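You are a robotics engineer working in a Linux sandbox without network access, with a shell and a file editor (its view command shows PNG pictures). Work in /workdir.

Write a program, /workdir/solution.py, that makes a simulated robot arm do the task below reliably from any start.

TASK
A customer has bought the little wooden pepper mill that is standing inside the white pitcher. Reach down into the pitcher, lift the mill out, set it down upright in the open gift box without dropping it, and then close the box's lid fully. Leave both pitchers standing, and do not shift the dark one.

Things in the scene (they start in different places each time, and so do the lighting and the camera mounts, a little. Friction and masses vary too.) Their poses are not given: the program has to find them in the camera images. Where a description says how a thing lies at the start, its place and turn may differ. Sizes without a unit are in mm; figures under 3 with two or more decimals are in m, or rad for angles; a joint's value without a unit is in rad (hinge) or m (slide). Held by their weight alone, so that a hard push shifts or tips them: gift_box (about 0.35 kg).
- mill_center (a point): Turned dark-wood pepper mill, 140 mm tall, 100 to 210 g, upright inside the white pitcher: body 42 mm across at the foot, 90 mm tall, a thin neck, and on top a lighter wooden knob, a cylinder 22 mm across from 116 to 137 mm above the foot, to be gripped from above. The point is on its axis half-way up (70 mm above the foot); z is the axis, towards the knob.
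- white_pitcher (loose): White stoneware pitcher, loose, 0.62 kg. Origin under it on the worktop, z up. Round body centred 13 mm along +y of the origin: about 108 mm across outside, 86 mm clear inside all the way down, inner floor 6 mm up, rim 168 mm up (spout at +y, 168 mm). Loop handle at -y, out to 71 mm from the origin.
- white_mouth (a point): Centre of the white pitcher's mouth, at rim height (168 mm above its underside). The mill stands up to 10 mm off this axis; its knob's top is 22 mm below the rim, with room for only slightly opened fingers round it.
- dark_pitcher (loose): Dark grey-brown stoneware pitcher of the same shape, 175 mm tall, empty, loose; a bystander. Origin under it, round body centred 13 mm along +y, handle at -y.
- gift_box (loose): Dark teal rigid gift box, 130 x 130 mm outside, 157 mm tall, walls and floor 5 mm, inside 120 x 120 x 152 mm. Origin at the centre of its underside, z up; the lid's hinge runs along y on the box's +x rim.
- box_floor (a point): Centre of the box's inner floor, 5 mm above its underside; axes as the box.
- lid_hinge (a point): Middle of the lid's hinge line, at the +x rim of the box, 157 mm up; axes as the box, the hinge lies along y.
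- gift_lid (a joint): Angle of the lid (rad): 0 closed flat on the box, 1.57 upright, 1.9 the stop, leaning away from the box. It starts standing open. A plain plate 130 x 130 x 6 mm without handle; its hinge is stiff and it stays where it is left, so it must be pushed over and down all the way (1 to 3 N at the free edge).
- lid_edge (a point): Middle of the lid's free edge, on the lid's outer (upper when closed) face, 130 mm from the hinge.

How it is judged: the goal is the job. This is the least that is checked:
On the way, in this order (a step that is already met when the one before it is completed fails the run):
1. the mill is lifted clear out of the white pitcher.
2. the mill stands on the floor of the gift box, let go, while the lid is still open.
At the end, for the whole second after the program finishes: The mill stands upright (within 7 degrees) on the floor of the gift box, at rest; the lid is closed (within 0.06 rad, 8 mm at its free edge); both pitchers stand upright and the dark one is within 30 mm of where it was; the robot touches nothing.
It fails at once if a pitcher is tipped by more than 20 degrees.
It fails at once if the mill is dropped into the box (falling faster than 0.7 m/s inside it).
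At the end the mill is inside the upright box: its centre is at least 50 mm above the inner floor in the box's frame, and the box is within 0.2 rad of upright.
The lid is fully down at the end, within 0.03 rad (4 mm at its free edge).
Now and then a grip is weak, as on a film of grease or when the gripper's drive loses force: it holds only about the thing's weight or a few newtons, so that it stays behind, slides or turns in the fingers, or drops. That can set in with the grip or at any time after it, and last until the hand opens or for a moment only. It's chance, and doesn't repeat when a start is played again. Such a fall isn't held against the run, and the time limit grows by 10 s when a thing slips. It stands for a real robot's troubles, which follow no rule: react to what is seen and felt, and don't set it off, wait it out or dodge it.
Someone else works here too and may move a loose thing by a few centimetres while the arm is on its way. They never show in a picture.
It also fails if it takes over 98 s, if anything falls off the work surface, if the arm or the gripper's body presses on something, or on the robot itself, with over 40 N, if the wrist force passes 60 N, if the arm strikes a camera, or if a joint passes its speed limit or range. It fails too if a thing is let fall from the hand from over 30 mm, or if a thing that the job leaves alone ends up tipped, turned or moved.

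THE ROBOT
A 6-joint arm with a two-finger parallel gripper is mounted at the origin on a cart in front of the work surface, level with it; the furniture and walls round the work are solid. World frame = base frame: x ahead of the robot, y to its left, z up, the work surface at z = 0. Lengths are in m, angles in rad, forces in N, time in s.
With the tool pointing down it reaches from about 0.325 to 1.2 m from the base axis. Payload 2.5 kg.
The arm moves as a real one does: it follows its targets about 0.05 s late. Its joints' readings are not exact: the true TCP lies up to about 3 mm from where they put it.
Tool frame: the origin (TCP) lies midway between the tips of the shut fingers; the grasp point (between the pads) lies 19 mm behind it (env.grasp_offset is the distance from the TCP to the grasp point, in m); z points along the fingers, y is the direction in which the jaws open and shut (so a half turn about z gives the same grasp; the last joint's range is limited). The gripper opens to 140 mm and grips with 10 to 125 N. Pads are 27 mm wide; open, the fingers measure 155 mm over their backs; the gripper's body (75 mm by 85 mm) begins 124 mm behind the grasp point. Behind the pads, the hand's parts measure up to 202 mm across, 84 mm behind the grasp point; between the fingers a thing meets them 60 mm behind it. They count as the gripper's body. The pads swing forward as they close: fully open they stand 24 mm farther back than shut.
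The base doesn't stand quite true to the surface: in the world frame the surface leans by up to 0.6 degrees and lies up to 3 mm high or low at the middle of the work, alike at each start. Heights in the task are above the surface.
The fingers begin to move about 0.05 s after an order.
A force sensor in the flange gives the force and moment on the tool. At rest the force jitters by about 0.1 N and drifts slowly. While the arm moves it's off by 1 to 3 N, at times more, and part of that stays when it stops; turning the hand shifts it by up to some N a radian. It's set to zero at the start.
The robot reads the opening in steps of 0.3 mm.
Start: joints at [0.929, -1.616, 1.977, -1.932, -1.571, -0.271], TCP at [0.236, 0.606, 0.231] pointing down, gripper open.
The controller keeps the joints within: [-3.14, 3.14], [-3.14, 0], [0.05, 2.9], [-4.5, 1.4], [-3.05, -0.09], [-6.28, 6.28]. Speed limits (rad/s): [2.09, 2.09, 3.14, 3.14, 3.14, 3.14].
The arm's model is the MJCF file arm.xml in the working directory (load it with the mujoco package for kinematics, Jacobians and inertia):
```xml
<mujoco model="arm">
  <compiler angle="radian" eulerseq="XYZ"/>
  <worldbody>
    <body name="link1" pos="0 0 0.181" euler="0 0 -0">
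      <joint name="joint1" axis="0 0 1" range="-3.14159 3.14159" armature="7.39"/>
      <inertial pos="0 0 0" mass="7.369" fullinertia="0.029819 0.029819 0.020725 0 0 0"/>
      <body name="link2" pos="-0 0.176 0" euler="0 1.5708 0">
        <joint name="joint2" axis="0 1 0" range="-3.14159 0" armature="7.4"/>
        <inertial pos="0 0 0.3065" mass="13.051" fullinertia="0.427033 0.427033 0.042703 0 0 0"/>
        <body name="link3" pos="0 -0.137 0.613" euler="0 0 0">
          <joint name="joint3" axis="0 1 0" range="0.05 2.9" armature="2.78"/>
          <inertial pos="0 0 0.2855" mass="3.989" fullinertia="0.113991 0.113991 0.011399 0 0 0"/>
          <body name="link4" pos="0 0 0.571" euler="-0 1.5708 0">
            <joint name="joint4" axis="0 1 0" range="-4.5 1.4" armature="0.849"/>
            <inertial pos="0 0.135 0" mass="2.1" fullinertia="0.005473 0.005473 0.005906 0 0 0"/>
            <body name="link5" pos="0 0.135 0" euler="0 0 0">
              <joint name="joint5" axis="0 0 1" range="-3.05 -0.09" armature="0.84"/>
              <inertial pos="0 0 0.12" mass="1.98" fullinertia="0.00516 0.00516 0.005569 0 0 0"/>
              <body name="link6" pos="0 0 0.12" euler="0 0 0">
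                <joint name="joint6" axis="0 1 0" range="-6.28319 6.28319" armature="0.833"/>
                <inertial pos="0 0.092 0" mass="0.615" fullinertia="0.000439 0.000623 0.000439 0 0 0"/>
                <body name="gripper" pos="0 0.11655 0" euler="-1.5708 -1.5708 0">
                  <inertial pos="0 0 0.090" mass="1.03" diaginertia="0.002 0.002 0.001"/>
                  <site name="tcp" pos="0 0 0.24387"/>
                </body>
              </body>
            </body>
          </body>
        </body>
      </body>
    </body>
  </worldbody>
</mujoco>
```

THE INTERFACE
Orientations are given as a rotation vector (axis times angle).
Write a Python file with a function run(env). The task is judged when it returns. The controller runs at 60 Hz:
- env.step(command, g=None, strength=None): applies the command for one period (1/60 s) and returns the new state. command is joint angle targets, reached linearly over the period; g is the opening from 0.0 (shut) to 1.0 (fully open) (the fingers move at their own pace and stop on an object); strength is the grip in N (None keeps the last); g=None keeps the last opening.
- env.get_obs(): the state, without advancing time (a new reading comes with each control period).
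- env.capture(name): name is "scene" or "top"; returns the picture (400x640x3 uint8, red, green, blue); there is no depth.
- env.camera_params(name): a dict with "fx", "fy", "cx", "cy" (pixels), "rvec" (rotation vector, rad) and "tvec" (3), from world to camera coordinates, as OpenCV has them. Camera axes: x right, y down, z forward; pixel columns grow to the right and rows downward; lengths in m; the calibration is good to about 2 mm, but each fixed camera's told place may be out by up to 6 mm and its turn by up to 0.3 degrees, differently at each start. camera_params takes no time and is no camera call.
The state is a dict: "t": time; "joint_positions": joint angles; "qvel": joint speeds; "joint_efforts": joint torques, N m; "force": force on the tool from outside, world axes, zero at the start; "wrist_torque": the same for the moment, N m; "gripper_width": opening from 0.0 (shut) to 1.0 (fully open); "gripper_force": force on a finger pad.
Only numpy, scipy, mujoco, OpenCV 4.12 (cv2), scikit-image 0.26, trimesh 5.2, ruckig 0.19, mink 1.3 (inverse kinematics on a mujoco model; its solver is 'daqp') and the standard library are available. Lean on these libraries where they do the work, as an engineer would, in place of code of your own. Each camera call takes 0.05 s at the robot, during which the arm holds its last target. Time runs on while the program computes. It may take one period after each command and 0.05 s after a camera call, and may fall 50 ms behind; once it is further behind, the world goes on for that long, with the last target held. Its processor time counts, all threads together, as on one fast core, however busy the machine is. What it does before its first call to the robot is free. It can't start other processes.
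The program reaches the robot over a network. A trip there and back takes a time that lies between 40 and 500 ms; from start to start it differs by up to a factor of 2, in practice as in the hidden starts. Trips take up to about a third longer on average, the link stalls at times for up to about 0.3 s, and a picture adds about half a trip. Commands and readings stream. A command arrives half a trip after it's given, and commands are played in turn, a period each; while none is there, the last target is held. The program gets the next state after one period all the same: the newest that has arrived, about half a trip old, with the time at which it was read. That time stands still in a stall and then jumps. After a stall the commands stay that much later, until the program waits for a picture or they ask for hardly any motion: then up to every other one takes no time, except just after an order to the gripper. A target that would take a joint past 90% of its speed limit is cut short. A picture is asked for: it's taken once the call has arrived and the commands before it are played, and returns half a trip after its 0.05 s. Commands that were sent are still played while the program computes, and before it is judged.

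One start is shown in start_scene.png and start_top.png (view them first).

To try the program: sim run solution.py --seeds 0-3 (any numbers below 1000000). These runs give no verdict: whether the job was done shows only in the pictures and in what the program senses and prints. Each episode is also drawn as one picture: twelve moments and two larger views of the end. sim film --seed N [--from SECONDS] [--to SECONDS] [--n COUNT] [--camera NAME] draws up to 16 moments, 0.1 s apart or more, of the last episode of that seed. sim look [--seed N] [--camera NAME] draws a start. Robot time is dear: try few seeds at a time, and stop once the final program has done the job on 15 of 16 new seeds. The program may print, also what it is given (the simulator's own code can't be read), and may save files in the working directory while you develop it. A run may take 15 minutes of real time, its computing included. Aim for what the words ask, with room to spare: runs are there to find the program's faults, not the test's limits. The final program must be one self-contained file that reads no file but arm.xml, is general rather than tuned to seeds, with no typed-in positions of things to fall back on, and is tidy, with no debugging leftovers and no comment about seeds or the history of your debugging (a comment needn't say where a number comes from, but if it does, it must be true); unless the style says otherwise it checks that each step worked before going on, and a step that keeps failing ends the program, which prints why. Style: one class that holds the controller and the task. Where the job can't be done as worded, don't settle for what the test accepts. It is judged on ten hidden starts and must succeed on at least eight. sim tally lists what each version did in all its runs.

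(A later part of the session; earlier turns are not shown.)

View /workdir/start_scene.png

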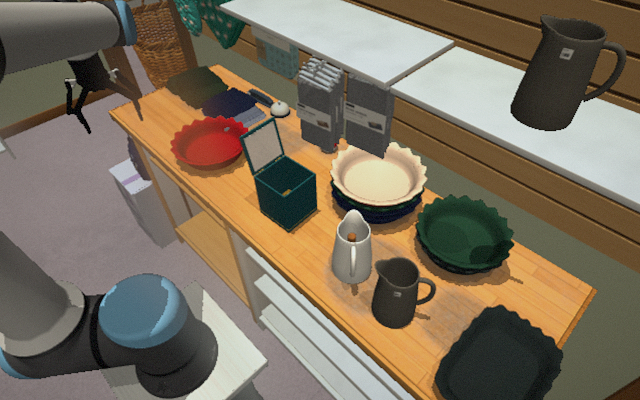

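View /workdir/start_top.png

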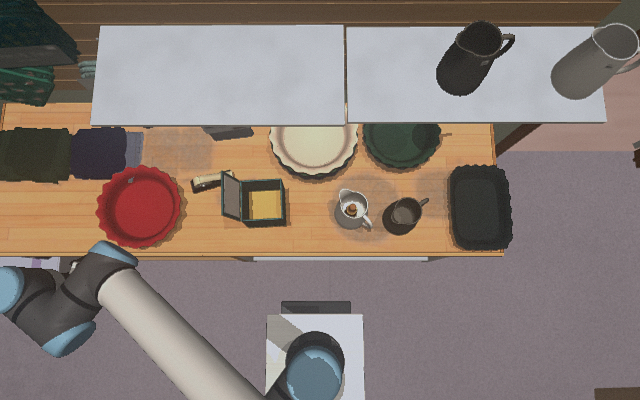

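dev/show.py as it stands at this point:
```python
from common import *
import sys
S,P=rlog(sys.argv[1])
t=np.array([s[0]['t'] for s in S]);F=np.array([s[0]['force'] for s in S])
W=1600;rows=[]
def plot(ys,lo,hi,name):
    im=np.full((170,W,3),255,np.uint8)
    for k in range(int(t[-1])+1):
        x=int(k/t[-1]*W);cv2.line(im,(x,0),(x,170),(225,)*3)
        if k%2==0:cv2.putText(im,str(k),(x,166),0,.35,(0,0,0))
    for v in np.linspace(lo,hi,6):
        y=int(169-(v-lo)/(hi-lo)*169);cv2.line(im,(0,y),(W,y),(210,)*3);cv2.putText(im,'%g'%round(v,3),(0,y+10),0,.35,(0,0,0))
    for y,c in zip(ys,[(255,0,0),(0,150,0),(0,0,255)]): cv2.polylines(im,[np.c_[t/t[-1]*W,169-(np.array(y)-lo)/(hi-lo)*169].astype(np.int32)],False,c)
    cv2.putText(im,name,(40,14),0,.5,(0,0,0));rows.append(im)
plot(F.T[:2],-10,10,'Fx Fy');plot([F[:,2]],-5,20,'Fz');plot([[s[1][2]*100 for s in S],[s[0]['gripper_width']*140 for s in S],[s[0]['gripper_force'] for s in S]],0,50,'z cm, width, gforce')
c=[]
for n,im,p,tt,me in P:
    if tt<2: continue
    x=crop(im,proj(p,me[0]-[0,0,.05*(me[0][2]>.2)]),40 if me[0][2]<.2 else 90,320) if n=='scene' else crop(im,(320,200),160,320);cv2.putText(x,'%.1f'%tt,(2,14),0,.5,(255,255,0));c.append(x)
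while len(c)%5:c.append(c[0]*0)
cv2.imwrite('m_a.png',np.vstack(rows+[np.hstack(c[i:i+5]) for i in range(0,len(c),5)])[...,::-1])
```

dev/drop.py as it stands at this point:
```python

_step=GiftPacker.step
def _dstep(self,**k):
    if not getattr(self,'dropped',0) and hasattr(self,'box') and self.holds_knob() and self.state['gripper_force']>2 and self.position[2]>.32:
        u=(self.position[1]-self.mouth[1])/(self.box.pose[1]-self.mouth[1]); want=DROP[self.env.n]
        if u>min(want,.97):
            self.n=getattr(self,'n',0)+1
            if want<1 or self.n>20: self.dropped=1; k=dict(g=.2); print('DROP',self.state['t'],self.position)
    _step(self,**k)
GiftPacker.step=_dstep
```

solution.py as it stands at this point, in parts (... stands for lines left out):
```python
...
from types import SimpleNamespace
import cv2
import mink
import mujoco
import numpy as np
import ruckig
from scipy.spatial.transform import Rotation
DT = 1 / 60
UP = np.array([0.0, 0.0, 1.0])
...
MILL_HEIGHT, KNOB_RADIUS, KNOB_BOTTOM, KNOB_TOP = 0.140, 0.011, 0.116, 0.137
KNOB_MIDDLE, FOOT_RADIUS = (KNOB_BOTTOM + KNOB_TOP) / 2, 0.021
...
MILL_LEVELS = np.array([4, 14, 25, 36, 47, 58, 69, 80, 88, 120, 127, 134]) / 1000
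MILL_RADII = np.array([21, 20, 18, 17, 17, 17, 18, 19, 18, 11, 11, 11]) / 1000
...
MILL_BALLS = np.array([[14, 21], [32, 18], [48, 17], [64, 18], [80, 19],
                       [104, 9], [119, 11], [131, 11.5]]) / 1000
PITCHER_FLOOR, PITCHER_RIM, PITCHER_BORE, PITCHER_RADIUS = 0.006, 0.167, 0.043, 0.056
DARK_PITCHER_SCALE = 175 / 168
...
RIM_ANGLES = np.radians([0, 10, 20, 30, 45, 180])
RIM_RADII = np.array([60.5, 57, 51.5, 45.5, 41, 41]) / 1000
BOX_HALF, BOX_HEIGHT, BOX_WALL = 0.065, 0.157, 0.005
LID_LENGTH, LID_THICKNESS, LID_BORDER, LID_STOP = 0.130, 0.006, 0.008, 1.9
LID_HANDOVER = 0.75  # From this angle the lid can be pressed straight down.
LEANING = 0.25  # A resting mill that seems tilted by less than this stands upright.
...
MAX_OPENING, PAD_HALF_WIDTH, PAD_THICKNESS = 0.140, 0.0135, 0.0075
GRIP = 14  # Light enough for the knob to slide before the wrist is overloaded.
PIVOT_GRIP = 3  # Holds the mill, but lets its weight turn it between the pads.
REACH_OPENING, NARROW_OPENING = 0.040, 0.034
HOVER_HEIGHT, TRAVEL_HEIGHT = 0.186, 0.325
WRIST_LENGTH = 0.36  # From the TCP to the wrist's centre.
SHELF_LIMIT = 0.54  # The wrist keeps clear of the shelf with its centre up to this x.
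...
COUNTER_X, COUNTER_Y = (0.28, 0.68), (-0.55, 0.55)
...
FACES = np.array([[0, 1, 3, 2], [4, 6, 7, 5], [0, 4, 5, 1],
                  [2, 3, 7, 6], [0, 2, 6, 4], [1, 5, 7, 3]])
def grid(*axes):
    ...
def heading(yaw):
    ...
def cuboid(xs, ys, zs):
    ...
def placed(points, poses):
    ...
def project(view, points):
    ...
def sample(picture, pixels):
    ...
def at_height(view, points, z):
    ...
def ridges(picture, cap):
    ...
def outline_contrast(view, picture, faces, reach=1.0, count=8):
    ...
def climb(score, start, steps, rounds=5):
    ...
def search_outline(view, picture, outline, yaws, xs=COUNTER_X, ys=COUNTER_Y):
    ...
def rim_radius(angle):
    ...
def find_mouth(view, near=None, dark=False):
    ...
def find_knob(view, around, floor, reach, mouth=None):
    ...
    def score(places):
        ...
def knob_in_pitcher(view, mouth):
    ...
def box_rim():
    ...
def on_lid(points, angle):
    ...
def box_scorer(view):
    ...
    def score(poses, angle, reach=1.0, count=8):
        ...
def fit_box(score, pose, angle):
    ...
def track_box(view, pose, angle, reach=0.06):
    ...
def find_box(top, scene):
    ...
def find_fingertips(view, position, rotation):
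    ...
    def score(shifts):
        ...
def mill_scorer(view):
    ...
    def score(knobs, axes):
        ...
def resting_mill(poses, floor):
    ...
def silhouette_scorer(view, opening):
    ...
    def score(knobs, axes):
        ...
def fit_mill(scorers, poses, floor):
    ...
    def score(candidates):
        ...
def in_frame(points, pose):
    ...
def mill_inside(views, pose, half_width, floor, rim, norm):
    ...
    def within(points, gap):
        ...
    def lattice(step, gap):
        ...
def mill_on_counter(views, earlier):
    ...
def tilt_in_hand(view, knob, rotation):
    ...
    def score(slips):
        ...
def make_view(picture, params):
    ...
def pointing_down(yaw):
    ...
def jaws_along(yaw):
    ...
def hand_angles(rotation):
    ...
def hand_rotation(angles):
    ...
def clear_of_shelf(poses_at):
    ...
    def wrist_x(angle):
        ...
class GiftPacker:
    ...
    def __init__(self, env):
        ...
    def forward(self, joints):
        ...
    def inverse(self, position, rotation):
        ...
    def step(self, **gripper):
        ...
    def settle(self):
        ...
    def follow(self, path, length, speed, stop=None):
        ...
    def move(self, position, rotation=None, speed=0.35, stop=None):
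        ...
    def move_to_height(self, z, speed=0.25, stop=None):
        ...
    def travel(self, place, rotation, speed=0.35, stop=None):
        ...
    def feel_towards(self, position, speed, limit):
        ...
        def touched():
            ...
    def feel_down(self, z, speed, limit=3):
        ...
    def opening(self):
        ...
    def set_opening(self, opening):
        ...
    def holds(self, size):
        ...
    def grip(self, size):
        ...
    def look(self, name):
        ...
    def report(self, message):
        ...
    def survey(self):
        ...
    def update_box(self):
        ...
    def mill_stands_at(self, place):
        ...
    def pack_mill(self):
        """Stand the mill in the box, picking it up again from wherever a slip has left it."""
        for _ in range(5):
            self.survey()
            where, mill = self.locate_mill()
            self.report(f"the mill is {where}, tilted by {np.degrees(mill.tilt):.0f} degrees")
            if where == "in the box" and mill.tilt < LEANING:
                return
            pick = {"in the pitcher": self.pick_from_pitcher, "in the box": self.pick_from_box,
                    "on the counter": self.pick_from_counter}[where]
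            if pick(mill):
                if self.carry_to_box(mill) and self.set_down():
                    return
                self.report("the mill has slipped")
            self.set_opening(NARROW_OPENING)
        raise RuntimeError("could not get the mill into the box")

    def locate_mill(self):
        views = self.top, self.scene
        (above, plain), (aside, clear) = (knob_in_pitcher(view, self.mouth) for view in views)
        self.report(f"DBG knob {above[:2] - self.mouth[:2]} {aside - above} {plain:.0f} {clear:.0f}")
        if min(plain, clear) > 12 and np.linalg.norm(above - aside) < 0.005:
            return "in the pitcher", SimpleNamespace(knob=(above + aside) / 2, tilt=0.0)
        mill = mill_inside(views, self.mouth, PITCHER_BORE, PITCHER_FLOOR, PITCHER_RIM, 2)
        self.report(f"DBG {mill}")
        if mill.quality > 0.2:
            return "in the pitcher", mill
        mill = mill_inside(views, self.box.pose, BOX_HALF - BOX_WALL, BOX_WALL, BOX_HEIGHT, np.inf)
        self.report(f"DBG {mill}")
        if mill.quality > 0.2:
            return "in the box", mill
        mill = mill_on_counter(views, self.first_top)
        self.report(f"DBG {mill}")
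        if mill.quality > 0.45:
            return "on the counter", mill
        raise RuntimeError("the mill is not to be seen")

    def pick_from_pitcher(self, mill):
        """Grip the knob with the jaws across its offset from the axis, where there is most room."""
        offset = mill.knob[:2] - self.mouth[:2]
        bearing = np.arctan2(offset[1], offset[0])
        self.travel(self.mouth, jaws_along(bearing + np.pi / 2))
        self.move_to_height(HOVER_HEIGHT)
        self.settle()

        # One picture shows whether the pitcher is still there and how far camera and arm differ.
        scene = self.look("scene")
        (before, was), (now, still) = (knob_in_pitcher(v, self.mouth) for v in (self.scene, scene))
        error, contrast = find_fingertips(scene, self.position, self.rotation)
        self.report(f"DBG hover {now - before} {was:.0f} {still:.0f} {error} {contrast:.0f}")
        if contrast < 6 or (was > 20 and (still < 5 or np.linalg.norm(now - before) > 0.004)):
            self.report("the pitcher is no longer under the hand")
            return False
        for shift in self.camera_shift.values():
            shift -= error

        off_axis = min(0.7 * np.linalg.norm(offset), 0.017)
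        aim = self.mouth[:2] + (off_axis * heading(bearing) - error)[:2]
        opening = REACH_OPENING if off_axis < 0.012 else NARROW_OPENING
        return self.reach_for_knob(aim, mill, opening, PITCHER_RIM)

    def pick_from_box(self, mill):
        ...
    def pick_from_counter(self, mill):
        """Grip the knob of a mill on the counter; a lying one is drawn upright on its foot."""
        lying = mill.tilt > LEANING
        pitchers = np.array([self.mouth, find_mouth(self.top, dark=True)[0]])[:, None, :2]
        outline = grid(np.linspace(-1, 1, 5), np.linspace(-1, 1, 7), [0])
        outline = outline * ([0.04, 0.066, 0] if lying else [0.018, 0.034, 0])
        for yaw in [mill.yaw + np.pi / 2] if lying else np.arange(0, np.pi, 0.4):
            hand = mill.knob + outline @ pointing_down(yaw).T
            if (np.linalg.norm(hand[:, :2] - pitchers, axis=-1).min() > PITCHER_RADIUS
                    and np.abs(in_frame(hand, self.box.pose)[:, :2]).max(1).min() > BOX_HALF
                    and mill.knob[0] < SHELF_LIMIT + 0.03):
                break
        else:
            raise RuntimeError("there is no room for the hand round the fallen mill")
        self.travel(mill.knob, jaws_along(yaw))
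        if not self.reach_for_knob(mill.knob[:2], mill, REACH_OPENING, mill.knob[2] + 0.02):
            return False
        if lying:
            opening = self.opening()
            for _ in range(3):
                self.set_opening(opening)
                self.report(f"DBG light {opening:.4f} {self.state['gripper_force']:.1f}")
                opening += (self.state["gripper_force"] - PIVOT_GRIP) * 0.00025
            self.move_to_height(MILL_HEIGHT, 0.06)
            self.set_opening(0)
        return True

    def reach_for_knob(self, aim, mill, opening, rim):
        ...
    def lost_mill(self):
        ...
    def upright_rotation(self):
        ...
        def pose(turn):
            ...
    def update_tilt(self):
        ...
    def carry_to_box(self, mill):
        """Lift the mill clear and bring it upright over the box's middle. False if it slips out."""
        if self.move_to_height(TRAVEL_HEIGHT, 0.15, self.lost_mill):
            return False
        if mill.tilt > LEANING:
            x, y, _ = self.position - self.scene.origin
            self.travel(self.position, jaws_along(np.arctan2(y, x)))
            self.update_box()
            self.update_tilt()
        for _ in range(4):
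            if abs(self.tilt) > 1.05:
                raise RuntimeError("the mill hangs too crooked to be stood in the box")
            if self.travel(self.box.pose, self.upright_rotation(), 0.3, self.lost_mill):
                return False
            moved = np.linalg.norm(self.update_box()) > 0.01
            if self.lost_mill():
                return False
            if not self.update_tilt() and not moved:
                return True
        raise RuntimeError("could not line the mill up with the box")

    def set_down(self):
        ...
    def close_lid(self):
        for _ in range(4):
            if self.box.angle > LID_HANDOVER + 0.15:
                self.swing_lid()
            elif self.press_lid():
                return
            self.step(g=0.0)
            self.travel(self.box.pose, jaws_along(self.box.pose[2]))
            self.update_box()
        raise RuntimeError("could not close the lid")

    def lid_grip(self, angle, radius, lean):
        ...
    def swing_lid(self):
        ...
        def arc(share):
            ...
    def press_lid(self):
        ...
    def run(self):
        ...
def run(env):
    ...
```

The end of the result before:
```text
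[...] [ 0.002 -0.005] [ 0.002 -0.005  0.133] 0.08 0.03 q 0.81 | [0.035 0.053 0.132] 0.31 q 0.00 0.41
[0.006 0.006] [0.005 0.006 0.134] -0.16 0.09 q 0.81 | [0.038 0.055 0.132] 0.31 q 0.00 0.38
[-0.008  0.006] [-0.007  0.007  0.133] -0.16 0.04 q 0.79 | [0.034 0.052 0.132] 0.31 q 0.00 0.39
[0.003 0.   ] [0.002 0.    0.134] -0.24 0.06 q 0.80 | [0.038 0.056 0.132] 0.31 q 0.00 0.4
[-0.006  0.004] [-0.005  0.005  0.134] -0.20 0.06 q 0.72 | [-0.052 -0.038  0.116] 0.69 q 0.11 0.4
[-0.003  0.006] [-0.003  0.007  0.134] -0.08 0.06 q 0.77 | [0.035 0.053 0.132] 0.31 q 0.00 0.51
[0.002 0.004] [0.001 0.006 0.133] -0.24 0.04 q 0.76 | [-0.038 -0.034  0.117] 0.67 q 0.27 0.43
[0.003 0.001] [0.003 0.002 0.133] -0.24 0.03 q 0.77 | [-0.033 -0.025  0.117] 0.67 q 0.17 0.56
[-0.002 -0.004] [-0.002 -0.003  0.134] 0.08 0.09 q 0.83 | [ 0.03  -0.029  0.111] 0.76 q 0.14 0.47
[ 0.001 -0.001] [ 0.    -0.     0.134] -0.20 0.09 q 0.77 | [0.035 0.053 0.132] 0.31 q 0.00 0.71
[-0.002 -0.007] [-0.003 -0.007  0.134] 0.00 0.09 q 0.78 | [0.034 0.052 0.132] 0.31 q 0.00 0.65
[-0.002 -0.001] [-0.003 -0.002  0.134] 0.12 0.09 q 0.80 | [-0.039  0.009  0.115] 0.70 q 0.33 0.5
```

```bash
cd /workdir; python - <<'E'
s=open('solution.py').read()
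a=s.index("    def locate_mill");b=s.index("    def pick_from_pitcher")
s=s[:a]+'''    def locate_mill(self):
        views = self.top, self.scene
        mill = mill_inside(views, self.mouth, PITCHER_BORE, PITCHER_FLOOR, PITCHER_RIM, 2)
        self.report(f"DBG {mill}")
        if mill.quality > 0.15:
            return "in the pitcher", mill
        mill = mill_on_counter(views, self.first_top)
        self.report(f"DBG {mill}")
        if mill.quality > 0.45:
            return "on the counter", mill
        mill = mill_inside(views, self.box.pose, BOX_HALF - BOX_WALL, BOX_WALL, BOX_HEIGHT, np.inf)
        self.report(f"DBG {mill}")
        if mill.quality > 0.25:
            return "in the box", mill
        raise RuntimeError("the mill is not to be seen")

'''+s[b:]
open('solution.py','w').write(s)
E
cat > dev/godrop.sh <<'E'
cd /workdir; cat solution.py dev/wrap.py dev/drop.py > dev/dropped.py; echo "DROP=$2" >> dev/dropped.py
sim run dev/dropped.py --seeds $1 | sed -E "s/np.float64|np.float32|namespace|array//g; s/([0-9]\.[0-9]{4})[0-9]+/\1/g"
E
sh dev/godrop.sh 2-4 "{'89903':-1,'74321':.93,'09100':.72}"
```

```text
seed 2: stopped at 0.00 s: the program stopped with an error, or used up its computing time (0.0 s)
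  peaks (forces smoothed over 0.04 s; joint_speed as a share of its limit): {'wrist_N': 0.0, 'joint_speed': 0.0}
  printed:
    Traceback (most recent call last):
      File "/workdir/dev/dropped.py", line 858, in run
        def run(env): _run(_Env(env))
                      ~~~~^^^^^^^^^^^
      File "/workdir/dev/dropped.py", line 842, in run
        GiftPacker(env).run()
        ~~~~~~~~~~~~~~~~~~~^^
      File "/workdir/dev/dropped.py", line 833, in run
        self.pack_mill()
        ~~~~~~~~~~~~~~^^
      File "/workdir/dev/dropped.py", line 597, in pack_mill
        self.survey()
        ~~~~~~~~~~~^^
      File "/workdir/dev/dropped.py", line 561, in survey
        self.step(g=0.0, strength=GRIP)
        ~~~~~~~~~^^^^^^^^^^^^^^^^^^^^^^
      File "/workdir/dev/dropped.py", line 862, in _dstep
        if not getattr(self,'dropped',0) and hasattr(self,'box') and self.holds_knob() and self.state['gripper_force']>2 and self.position[2]>.32:
                                                                     ^^^^^^^^^^^^^^^
    AttributeError: 'GiftPacker' object has no attribute 'holds_knob'
seed 3: stopped at 0.00 s: the program stopped with an error, or used up its computing time (0.0 s)
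  peaks (forces smoothed over 0.04 s; joint_speed as a share of its limit): {'wrist_N': 0.0, 'joint_speed': 0.0}
  printed:
    Traceback (most recent call last):
      File "/workdir/dev/dropped.py", line 858, in run
        def run(env): _run(_Env(env))
                      ~~~~^^^^^^^^^^^
      File "/workdir/dev/dropped.py", line 842, in run
        GiftPacker(env).run()
        ~~~~~~~~~~~~~~~~~~~^^
      File "/workdir/dev/dropped.py", line 833, in run
        self.pack_mill()
        ~~~~~~~~~~~~~~^^
      File "/workdir/dev/dropped.py", line 597, in pack_mill
        self.survey()
        ~~~~~~~~~~~^^
      File "/workdir/dev/dropped.py", line 561, in survey
        self.step(g=0.0, strength=GRIP)
        ~~~~~~~~~^^^^^^^^^^^^^^^^^^^^^^
      File "/workdir/dev/dropped.py", line 862, in _dstep
        if not getattr(self,'dropped',0) and hasattr(self,'box') and self.holds_knob() and self.state['gripper_force']>2 and self.position[2]>.32:
                                                                     ^^^^^^^^^^^^^^^
    AttributeError: 'GiftPacker' object has no attribute 'holds_knob'
seed 4: stopped at 0.00 s: the program stopped with an error, or used up its computing time (0.0 s)
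  peaks (forces smoothed over 0.04 s; joint_speed as a share of its limit): {'wrist_N': 0.0, 'joint_speed': 0.0}
  printed:
    Traceback (most recent call last):
      File "/workdir/dev/dropped.py", line 858, in run
        def run(env): _run(_Env(env))
                      ~~~~^^^^^^^^^^^
      File "/workdir/dev/dropped.py", line 842, in run
        GiftPacker(env).run()
        ~~~~~~~~~~~~~~~~~~~^^
      File "/workdir/dev/dropped.py", line 833, in run
        self.pack_mill()
        ~~~~~~~~~~~~~~^^
      File "/workdir/dev/dropped.py", line 597, in pack_mill
        self.survey()
        ~~~~~~~~~~~^^
      File "/workdir/dev/dropped.py", line 561, in survey
        self.step(g=0.0, strength=GRIP)
        ~~~~~~~~~^^^^^^^^^^^^^^^^^^^^^^
      File "/workdir/dev/dropped.py", line 862, in _dstep
        if not getattr(self,'dropped',0) and hasattr(self,'box') and self.holds_knob() and self.state['gripper_force']>2 and self.position[2]>.32:
                                                                     ^^^^^^^^^^^^^^^
    AttributeError: 'GiftPacker' object has no attribute 'holds_knob'
3 run
```

```bash
cd /workdir; sed -i 's/hasattr(self,.box.) and self.holds_knob()/self.box and self.holds(.022)/' dev/drop.py; grep -c "" solution.py; sh dev/godrop.sh 4 "{'89903':-1,'74321':.93,'09100':.72}"
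```

```text
842
seed 4: ran (33.08 s, 0.72 s of it while the program computed)
  peaks (forces smoothed over 0.04 s; joint_speed as a share of its limit): {'wrist_N': 2.59, 'joint_speed': 0.42}
  printed:
    LOG 09100
      0.0 s  DBG survey [ 0.5301 -0.1704  0.8904] 0.47 0.59 [ 0.0039 -0.0007  0.    ] (pose=([0.4625, 0.2228, 1.8176]), angle=(1.8000), quality=(443.8153))
      0.0 s  DBG (knob=([ 0.5247, -0.165 ,  0.1335]), yaw=(0.0), tilt=(0.06), quality=(0.7222))
      0.0 s  the mill is in the pitcher, tilted by 3 degrees
      6.3 s  DBG hover [-0.0003 -0.0005  0.    ] 43 23 [-0.002   0.0042  0.    ] 20
    DROP 17.9917 [0.4809 0.1127 0.325 ]
     19.0 s  DBG box (pose=([0.4648, 0.2171, 1.8076]), angle=(1.8250), quality=(409.7331))
     19.0 s  DBG tilt -1.23 0.16
     21.3 s  DBG box (pose=([0.4648, 0.2164, 1.7876]), angle=(1.8250), quality=(308.8156))
     31.5 s  DBG floor False -0.0140
     31.5 s  giving up: the mill did not meet the box's floor
seed 4 drawn, picture: /workdir/pics/film_32_4.png
1 run
```

```bash
cd /workdir; sed -i 's/^    _step(self,\*\*k)/    if getattr(self,"dropped",0):\n        self.dropped+=1\n        if self.dropped==12: k=dict(g=0.)\n    _step(self,**k)/' dev/drop.py; sh dev/godrop.sh 2-4 "{'89903':-1,'74321':.93,'09100':.72}"
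```

```text
seed 2: ran (71.52 s, 1.68 s of it while the program computed)
  peaks (forces smoothed over 0.04 s; joint_speed as a share of its limit): {'wrist_N': 10.97, 'joint_speed': 0.59}; upsets: ['gift_box was moved 19 mm at 39.8 s']
  printed:
    LOG 89903
      0.0 s  DBG survey [ 0.4844 -0.1154  1.1072] 0.53 0.57 [-0.0079  0.0036  0.    ] (pose=([0.4819, 0.257 , 1.8026]), angle=(1.7500), quality=(437.4320))
      0.0 s  DBG (knob=([ 0.4868, -0.1151,  0.1335]), yaw=(-0.24), tilt=(0.06), quality=(0.7966))
      0.0 s  the mill is in the pitcher, tilted by 3 degrees
      5.9 s  DBG hover [0.     0.0003 0.    ] 39 38 [-0.002  0.008  0.   ] 22
    DROP 15.775 [ 0.4881 -0.1232  0.3202]
     16.4 s  the mill has slipped
     19.4 s  DBG survey [ 0.4861 -0.1226  1.1072] 0.52 0.54 [-0.0004  0.      0.    ] (pose=([0.4839, 0.249 , 1.8026]), angle=(1.7500), quality=(437.0907))
     19.4 s  DBG (knob=([ 0.4883, -0.0973,  0.1331]), yaw=(-0.24), tilt=(0.03), quality=(0.7826))
     19.4 s  the mill is in the pitcher, tilted by 2 degrees
     24.4 s  DBG hover [0. 0. 0.] 38 40 [ 0.0002 -0.0003  0.    ] 24
     38.2 s  DBG box (pose=([0.4835, 0.249 , 1.7926]), angle=(1.7500), quality=(364.8305))
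     38.2 s  DBG tilt 0.00 0.59
     40.3 s  DBG box (pose=([0.5004, 0.24  , 1.8076]), angle=(1.7500), quality=(317.2552))
     40.3 s  the box has been moved
     45.7 s  DBG floor True 0.0021
     48.3 s  DBG box (pose=([0.5004, 0.24  , 1.8026]), angle=(1.7500), quality=(414.1888))
     48.3 s  DBG placed [-0.0015  0.0115] 48
     48.3 s  the mill stands in the box
     50.5 s  DBG box (pose=([0.5   , 0.2396, 1.8026]), angle=(1.7500), quality=(417.3785))
     61.6 s  DBG box (pose=([0.4993, 0.2404, 1.8626]), angle=(0.7250), quality=(274.1956))
     69.0 s  DBG lid True 0.0023
     70.1 s  the lid is closed
seed 3: ran (48.84 s, 2.36 s of it while the program computed)
  peaks (forces smoothed over 0.04 s; joint_speed as a share of its limit): {'wrist_N': 12.94, 'joint_speed': 0.49}; upsets: ['gift_box was moved 25 mm at 28.4 s']
  printed:
    LOG 74321
      0.0 s  DBG survey [ 0.4441 -0.3386  3.4234] 0.47 0.57 [-0.0007  0.0058  0.    ] (pose=([0.5131, 0.2465, 1.4735]), angle=(1.7250), quality=(463.7668))
      0.0 s  DBG (knob=([ 0.446 , -0.343 ,  0.1331]), yaw=(-0.24), tilt=(0.03), quality=(0.8150))
      0.0 s  the mill is in the pitcher, tilted by 2 degrees
      6.8 s  DBG hover [-0.0008 -0.0003  0.    ] 37 14 [0.0025 0.0027 0.    ] 24
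    DROP 19.4667 [0.5085 0.2076 0.325 ]
     20.1 s  DBG box (pose=([0.5128, 0.2454, 1.4735]), angle=(1.7250), quality=(410.3950))
     20.1 s  the mill has slipped
     23.0 s  DBG survey [ 0.4416 -0.3413  3.4234] 0.37 0.56 [0.     0.0001 0.    ] (pose=([0.5128, 0.2456, 1.4735]), angle=(1.7250), quality=(457.4591))
     23.0 s  DBG (knob=([ 0.4122, -0.377 ,  0.1329]), yaw=(3.5997), tilt=(0.3100), quality=(0.0))
     23.0 s  DBG (knob=([0.5545, 0.2855, 0.1268]), yaw=(-0.08), tilt=(0.015), quality=(0.3023))
     23.0 s  DBG (knob=([0.5491, 0.2779, 0.1323]), yaw=(0.2), tilt=(0.045), quality=(0.4929))
     23.0 s  the mill is in the box, tilted by 3 degrees
     23.0 s  the mill stands in the box
     27.1 s  DBG box (pose=([0.5128, 0.2456, 1.4735]), angle=(1.7250), quality=(412.7603))
     38.3 s  DBG box (pose=([0.5338, 0.2404, 1.4735]), angle=(0.7500), quality=(309.2003))
     46.2 s  DBG lid True 0.0021
     47.3 s  the lid is closed
seed 4: ran (24.48 s, 1.77 s of it while the program computed)
  peaks (forces smoothed over 0.04 s; joint_speed as a share of its limit): {'wrist_N': 2.59, 'joint_speed': 0.53}
  printed:
    LOG 09100
      0.0 s  DBG survey [ 0.5301 -0.1704  0.8904] 0.47 0.59 [ 0.0039 -0.0007  0.    ] (pose=([0.4625, 0.2228, 1.8176]), angle=(1.8000), quality=(443.8153))
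      0.0 s  DBG (knob=([ 0.5247, -0.165 ,  0.1335]), yaw=(0.0), tilt=(0.06), quality=(0.7222))
      0.0 s  the mill is in the pitcher, tilted by 3 degrees
      6.2 s  DBG hover [-0.0003 -0.0005  0.    ] 43 23 [-0.002   0.0042  0.    ] 20
    DROP 17.9417 [0.4809 0.1127 0.325 ]
     18.5 s  the mill has slipped
     20.9 s  DBG survey [ 0.5321 -0.1747  0.8904] 0.39 0.59 [0. 0. 0.] (pose=([0.4645, 0.2184, 1.8226]), angle=(1.8000), quality=(430.0613))
     20.9 s  DBG (knob=([ 0.5246, -0.1501,  0.1329]), yaw=(1.1562), tilt=(0.3100), quality=(0.0))
     20.9 s  DBG (knob=([0.4542, 0.4711, 0.0172]), yaw=(5.9341), tilt=(1.6007), quality=(0.2999))
     20.9 s  DBG (knob=([0.4419, 0.1651, 0.1287]), yaw=(4.4287), tilt=(0.4300), quality=(0.3928))
     20.9 s  the mill is in the box, tilted by 25 degrees
     20.9 s  giving up: the knob lies in a corner of the box, where the fingers don't fit
seed 2 drawn, picture: /workdir/pics/film_35_2.png
seed 3 drawn, picture: /workdir/pics/film_35_3.png
seed 4 drawn, picture: /workdir/pics/film_35_4.png
3 run
```

```bash
cd /workdir; cp data/r_09100.pkl data/r_corner.pkl; sh dev/godrop.sh 4 "{'09100':.60}"; python dev/show.py 09100
```

View /workdir/m_a.png

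```text
seed 4: stopped at 98.01 s: out of time (98.01 s, 4.62 s of it while the program computed)
  peaks (forces smoothed over 0.04 s; joint_speed as a share of its limit): {'wrist_N': 4.44, 'joint_speed': 0.55}
  printed:
    LOG 09100
      0.0 s  DBG survey [ 0.5301 -0.1704  0.8904] 0.47 0.59 [ 0.0039 -0.0007  0.    ] (pose=([0.4625, 0.2228, 1.8176]), angle=(1.8000), quality=(443.8153))
      0.0 s  DBG (knob=([ 0.5247, -0.165 ,  0.1335]), yaw=(0.0), tilt=(0.06), quality=(0.7222))
      0.0 s  the mill is in the pitcher, tilted by 3 degrees
      6.5 s  DBG hover [-0.0003 -0.0005  0.    ] 43 23 [-0.002   0.0042  0.    ] 20
    DROP 18.1 [0.4883 0.0683 0.325 ]
     18.8 s  the mill has slipped
     21.2 s  DBG survey [ 0.5321 -0.1747  0.8904] 0.40 0.59 [0. 0. 0.] (pose=([0.4641, 0.2193, 1.8176]), angle=(1.8000), quality=(441.1150))
     21.2 s  DBG (knob=([ 0.5246, -0.1501,  0.1329]), yaw=(1.1562), tilt=(0.3100), quality=(0.0))
     21.2 s  DBG (knob=([ 0.5054, -0.0288,  0.0134]), yaw=(4.9269), tilt=(1.6307), quality=(0.6766))
     21.2 s  the mill is on the counter, tilted by 93 degrees
     34.8 s  DBG light 0.0209 10.2
     35.6 s  DBG light 0.0227 0.0
     36.3 s  DBG light 0.0219 0.0
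     39.5 s  the mill has slipped
     43.5 s  DBG survey [ 0.5321 -0.1747  0.8904] 0.40 0.59 [0. 0. 0.] (pose=([0.4641, 0.2193, 1.8176]), angle=(1.8000), quality=(439.5731))
     43.5 s  DBG (knob=([ 0.5246, -0.1501,  0.1329]), yaw=(1.1562), tilt=(0.3100), quality=(0.0))
     43.5 s  DBG (knob=([ 0.5039, -0.0303,  0.0153]), yaw=(4.9269), tilt=(1.6157), quality=(0.6718))
     43.5 s  the mill is on the counter, tilted by 93 degrees
     57.0 s  DBG light 0.0209 10.7
     57.7 s  DBG light 0.0228 0.0
     58.5 s  DBG light 0.0221 0.0
     61.6 s  the mill has slipped
     65.6 s  DBG survey [ 0.5321 -0.1747  0.8904] 0.40 0.59 [0. 0. 0.] (pose=([0.4641, 0.2193, 1.8176]), angle=(1.8000), quality=(438.6609))
     65.6 s  DBG (knob=([ 0.5246, -0.1501,  0.1329]), yaw=(1.1562), tilt=(0.3100), quality=(0.0))
     65.6 s  DBG (knob=([ 0.5039, -0.0288,  0.0095]), yaw=(4.9269), tilt=(1.6607), quality=(0.6716))
     65.6 s  the mill is on the counter, tilted by 95 degrees
     78.6 s  DBG light 0.0209 10.1
     79.3 s  DBG light 0.0227 0.0
     80.1 s  DBG light 0.0219 0.0
     83.3 s  the mill has slipped
     87.3 s  DBG survey [ 0.5321 -0.1747  0.8904] 0.40 0.58 [0. 0. 0.] (pose=([0.4641, 0.2193, 1.8176]), angle=(1.8000), quality=(441.8544))
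     87.3 s  DBG (knob=([ 0.5246, -0.1501,  0.1329]), yaw=(1.1562), tilt=(0.3100), quality=(0.0))
     87.3 s  DBG (knob=([ 0.5024, -0.0288,  0.0134]), yaw=(4.9269), tilt=(1.6307), quality=(0.6639))
     87.3 s  the mill is on the counter, tilted by 93 degrees
seed 4 drawn, picture: /workdir/pics/film_36_4.png
1 run
```

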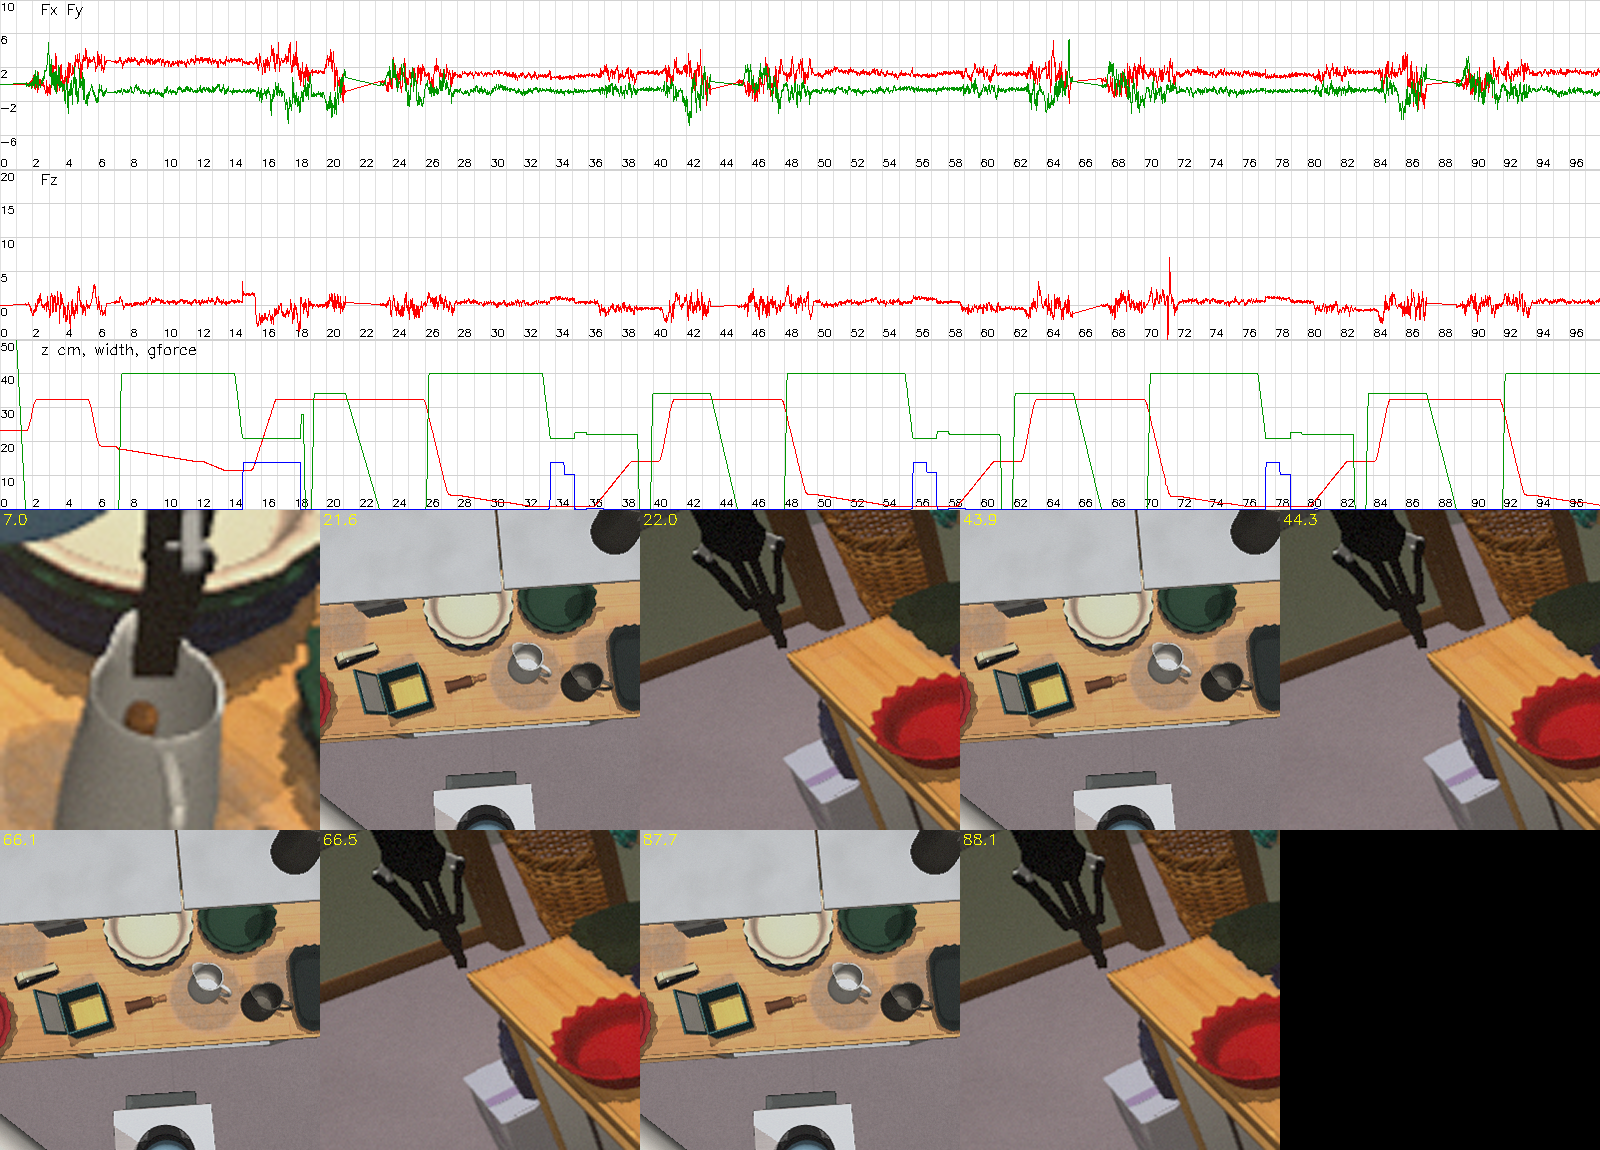

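```bash
cd /workdir; python - <<'E'
s=open('solution.py').read()
s=s.replace("- PIVOT_GRIP) * 0.00025","- PIVOT_GRIP) / PAD_STIFFNESS")
s=s.replace("GRIP = 14 ","PAD_STIFFNESS = 12000  # Grip per metre that the fingers are ordered into the knob.\nGRIP = 14 ")
s=s.replace("        lying = mill.tilt > LEANING\n","        lying = mill.tilt > LEANING\n        mill.knob[2] = FOOT_RADIUS - 0.002 if lying else KNOB_MIDDLE\n")
s=s.replace('''        for _ in range(5):
            self.survey()''','''        for _ in range(4):
            self.survey()''')
open('solution.py','w').write(s)
E
sh dev/godrop.sh 4 "{'09100':.60}"; python dev/show.py 09100
```

View /workdir/m_a.png

```text
seed 4: ran (83.18 s, 2.0 s of it while the program computed)
  peaks (forces smoothed over 0.04 s; joint_speed as a share of its limit): {'wrist_N': 18.54, 'joint_speed': 0.55}
  printed:
    LOG 09100
      0.0 s  DBG survey [ 0.5301 -0.1704  0.8904] 0.47 0.59 [ 0.0039 -0.0007  0.    ] (pose=([0.4625, 0.2228, 1.8176]), angle=(1.8000), quality=(443.8153))
      0.0 s  DBG (knob=([ 0.5247, -0.165 ,  0.1335]), yaw=(0.0), tilt=(0.06), quality=(0.7222))
      0.0 s  the mill is in the pitcher, tilted by 3 degrees
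      6.5 s  DBG hover [-0.0003 -0.0005  0.    ] 43 23 [-0.002   0.0042  0.    ] 20
     15.3 s  the grip feels weak, taking it again
    DROP 19.925 [0.4883 0.0683 0.325 ]
     20.6 s  the mill has slipped
     23.0 s  DBG survey [ 0.5321 -0.1747  0.8904] 0.39 0.59 [0. 0. 0.] (pose=([0.4645, 0.2193, 1.8176]), angle=(1.8000), quality=(444.1662))
     23.0 s  DBG (knob=([ 0.5246, -0.1501,  0.1329]), yaw=(1.1562), tilt=(0.3100), quality=(0.0))
     23.0 s  DBG (knob=([ 0.5054, -0.0288,  0.0115]), yaw=(4.9269), tilt=(1.6457), quality=(0.6739))
     23.0 s  the mill is on the counter, tilted by 94 degrees
     36.2 s  the grip feels weak, taking it again
     38.8 s  DBG light 0.0209 10.0
     39.5 s  DBG light 0.0215 2.1
     40.3 s  DBG light 0.0214 2.2
     46.3 s  DBG box (pose=([0.4649, 0.2185, 1.8026]), angle=(1.8250), quality=(456.0106))
     46.3 s  DBG tilt -0.05 0.38
     48.5 s  DBG box (pose=([0.4649, 0.2185, 1.7926]), angle=(1.8250), quality=(370.4609))
     48.5 s  DBG tilt 0.01 0.46
     50.9 s  DBG box (pose=([0.4649, 0.2181, 1.7776]), angle=(1.8250), quality=(330.4185))
     55.9 s  DBG floor True 0.0063
     58.6 s  DBG box (pose=([0.4649, 0.2185, 1.8026]), angle=(1.8250), quality=(411.2750))
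     58.6 s  DBG placed [-0.0013 -0.0017] 23
     58.6 s  the mill stands in the box
     61.0 s  DBG box (pose=([0.4645, 0.2181, 1.8026]), angle=(1.8250), quality=(443.4238))
     72.7 s  DBG box (pose=([0.4645, 0.2193, 1.8076]), angle=(0.7500), quality=(262.8292))
     80.6 s  DBG lid True 0.0024
     81.6 s  the lid is closed
seed 4 drawn, picture: /workdir/pics/film_37_4.png
1 run
```

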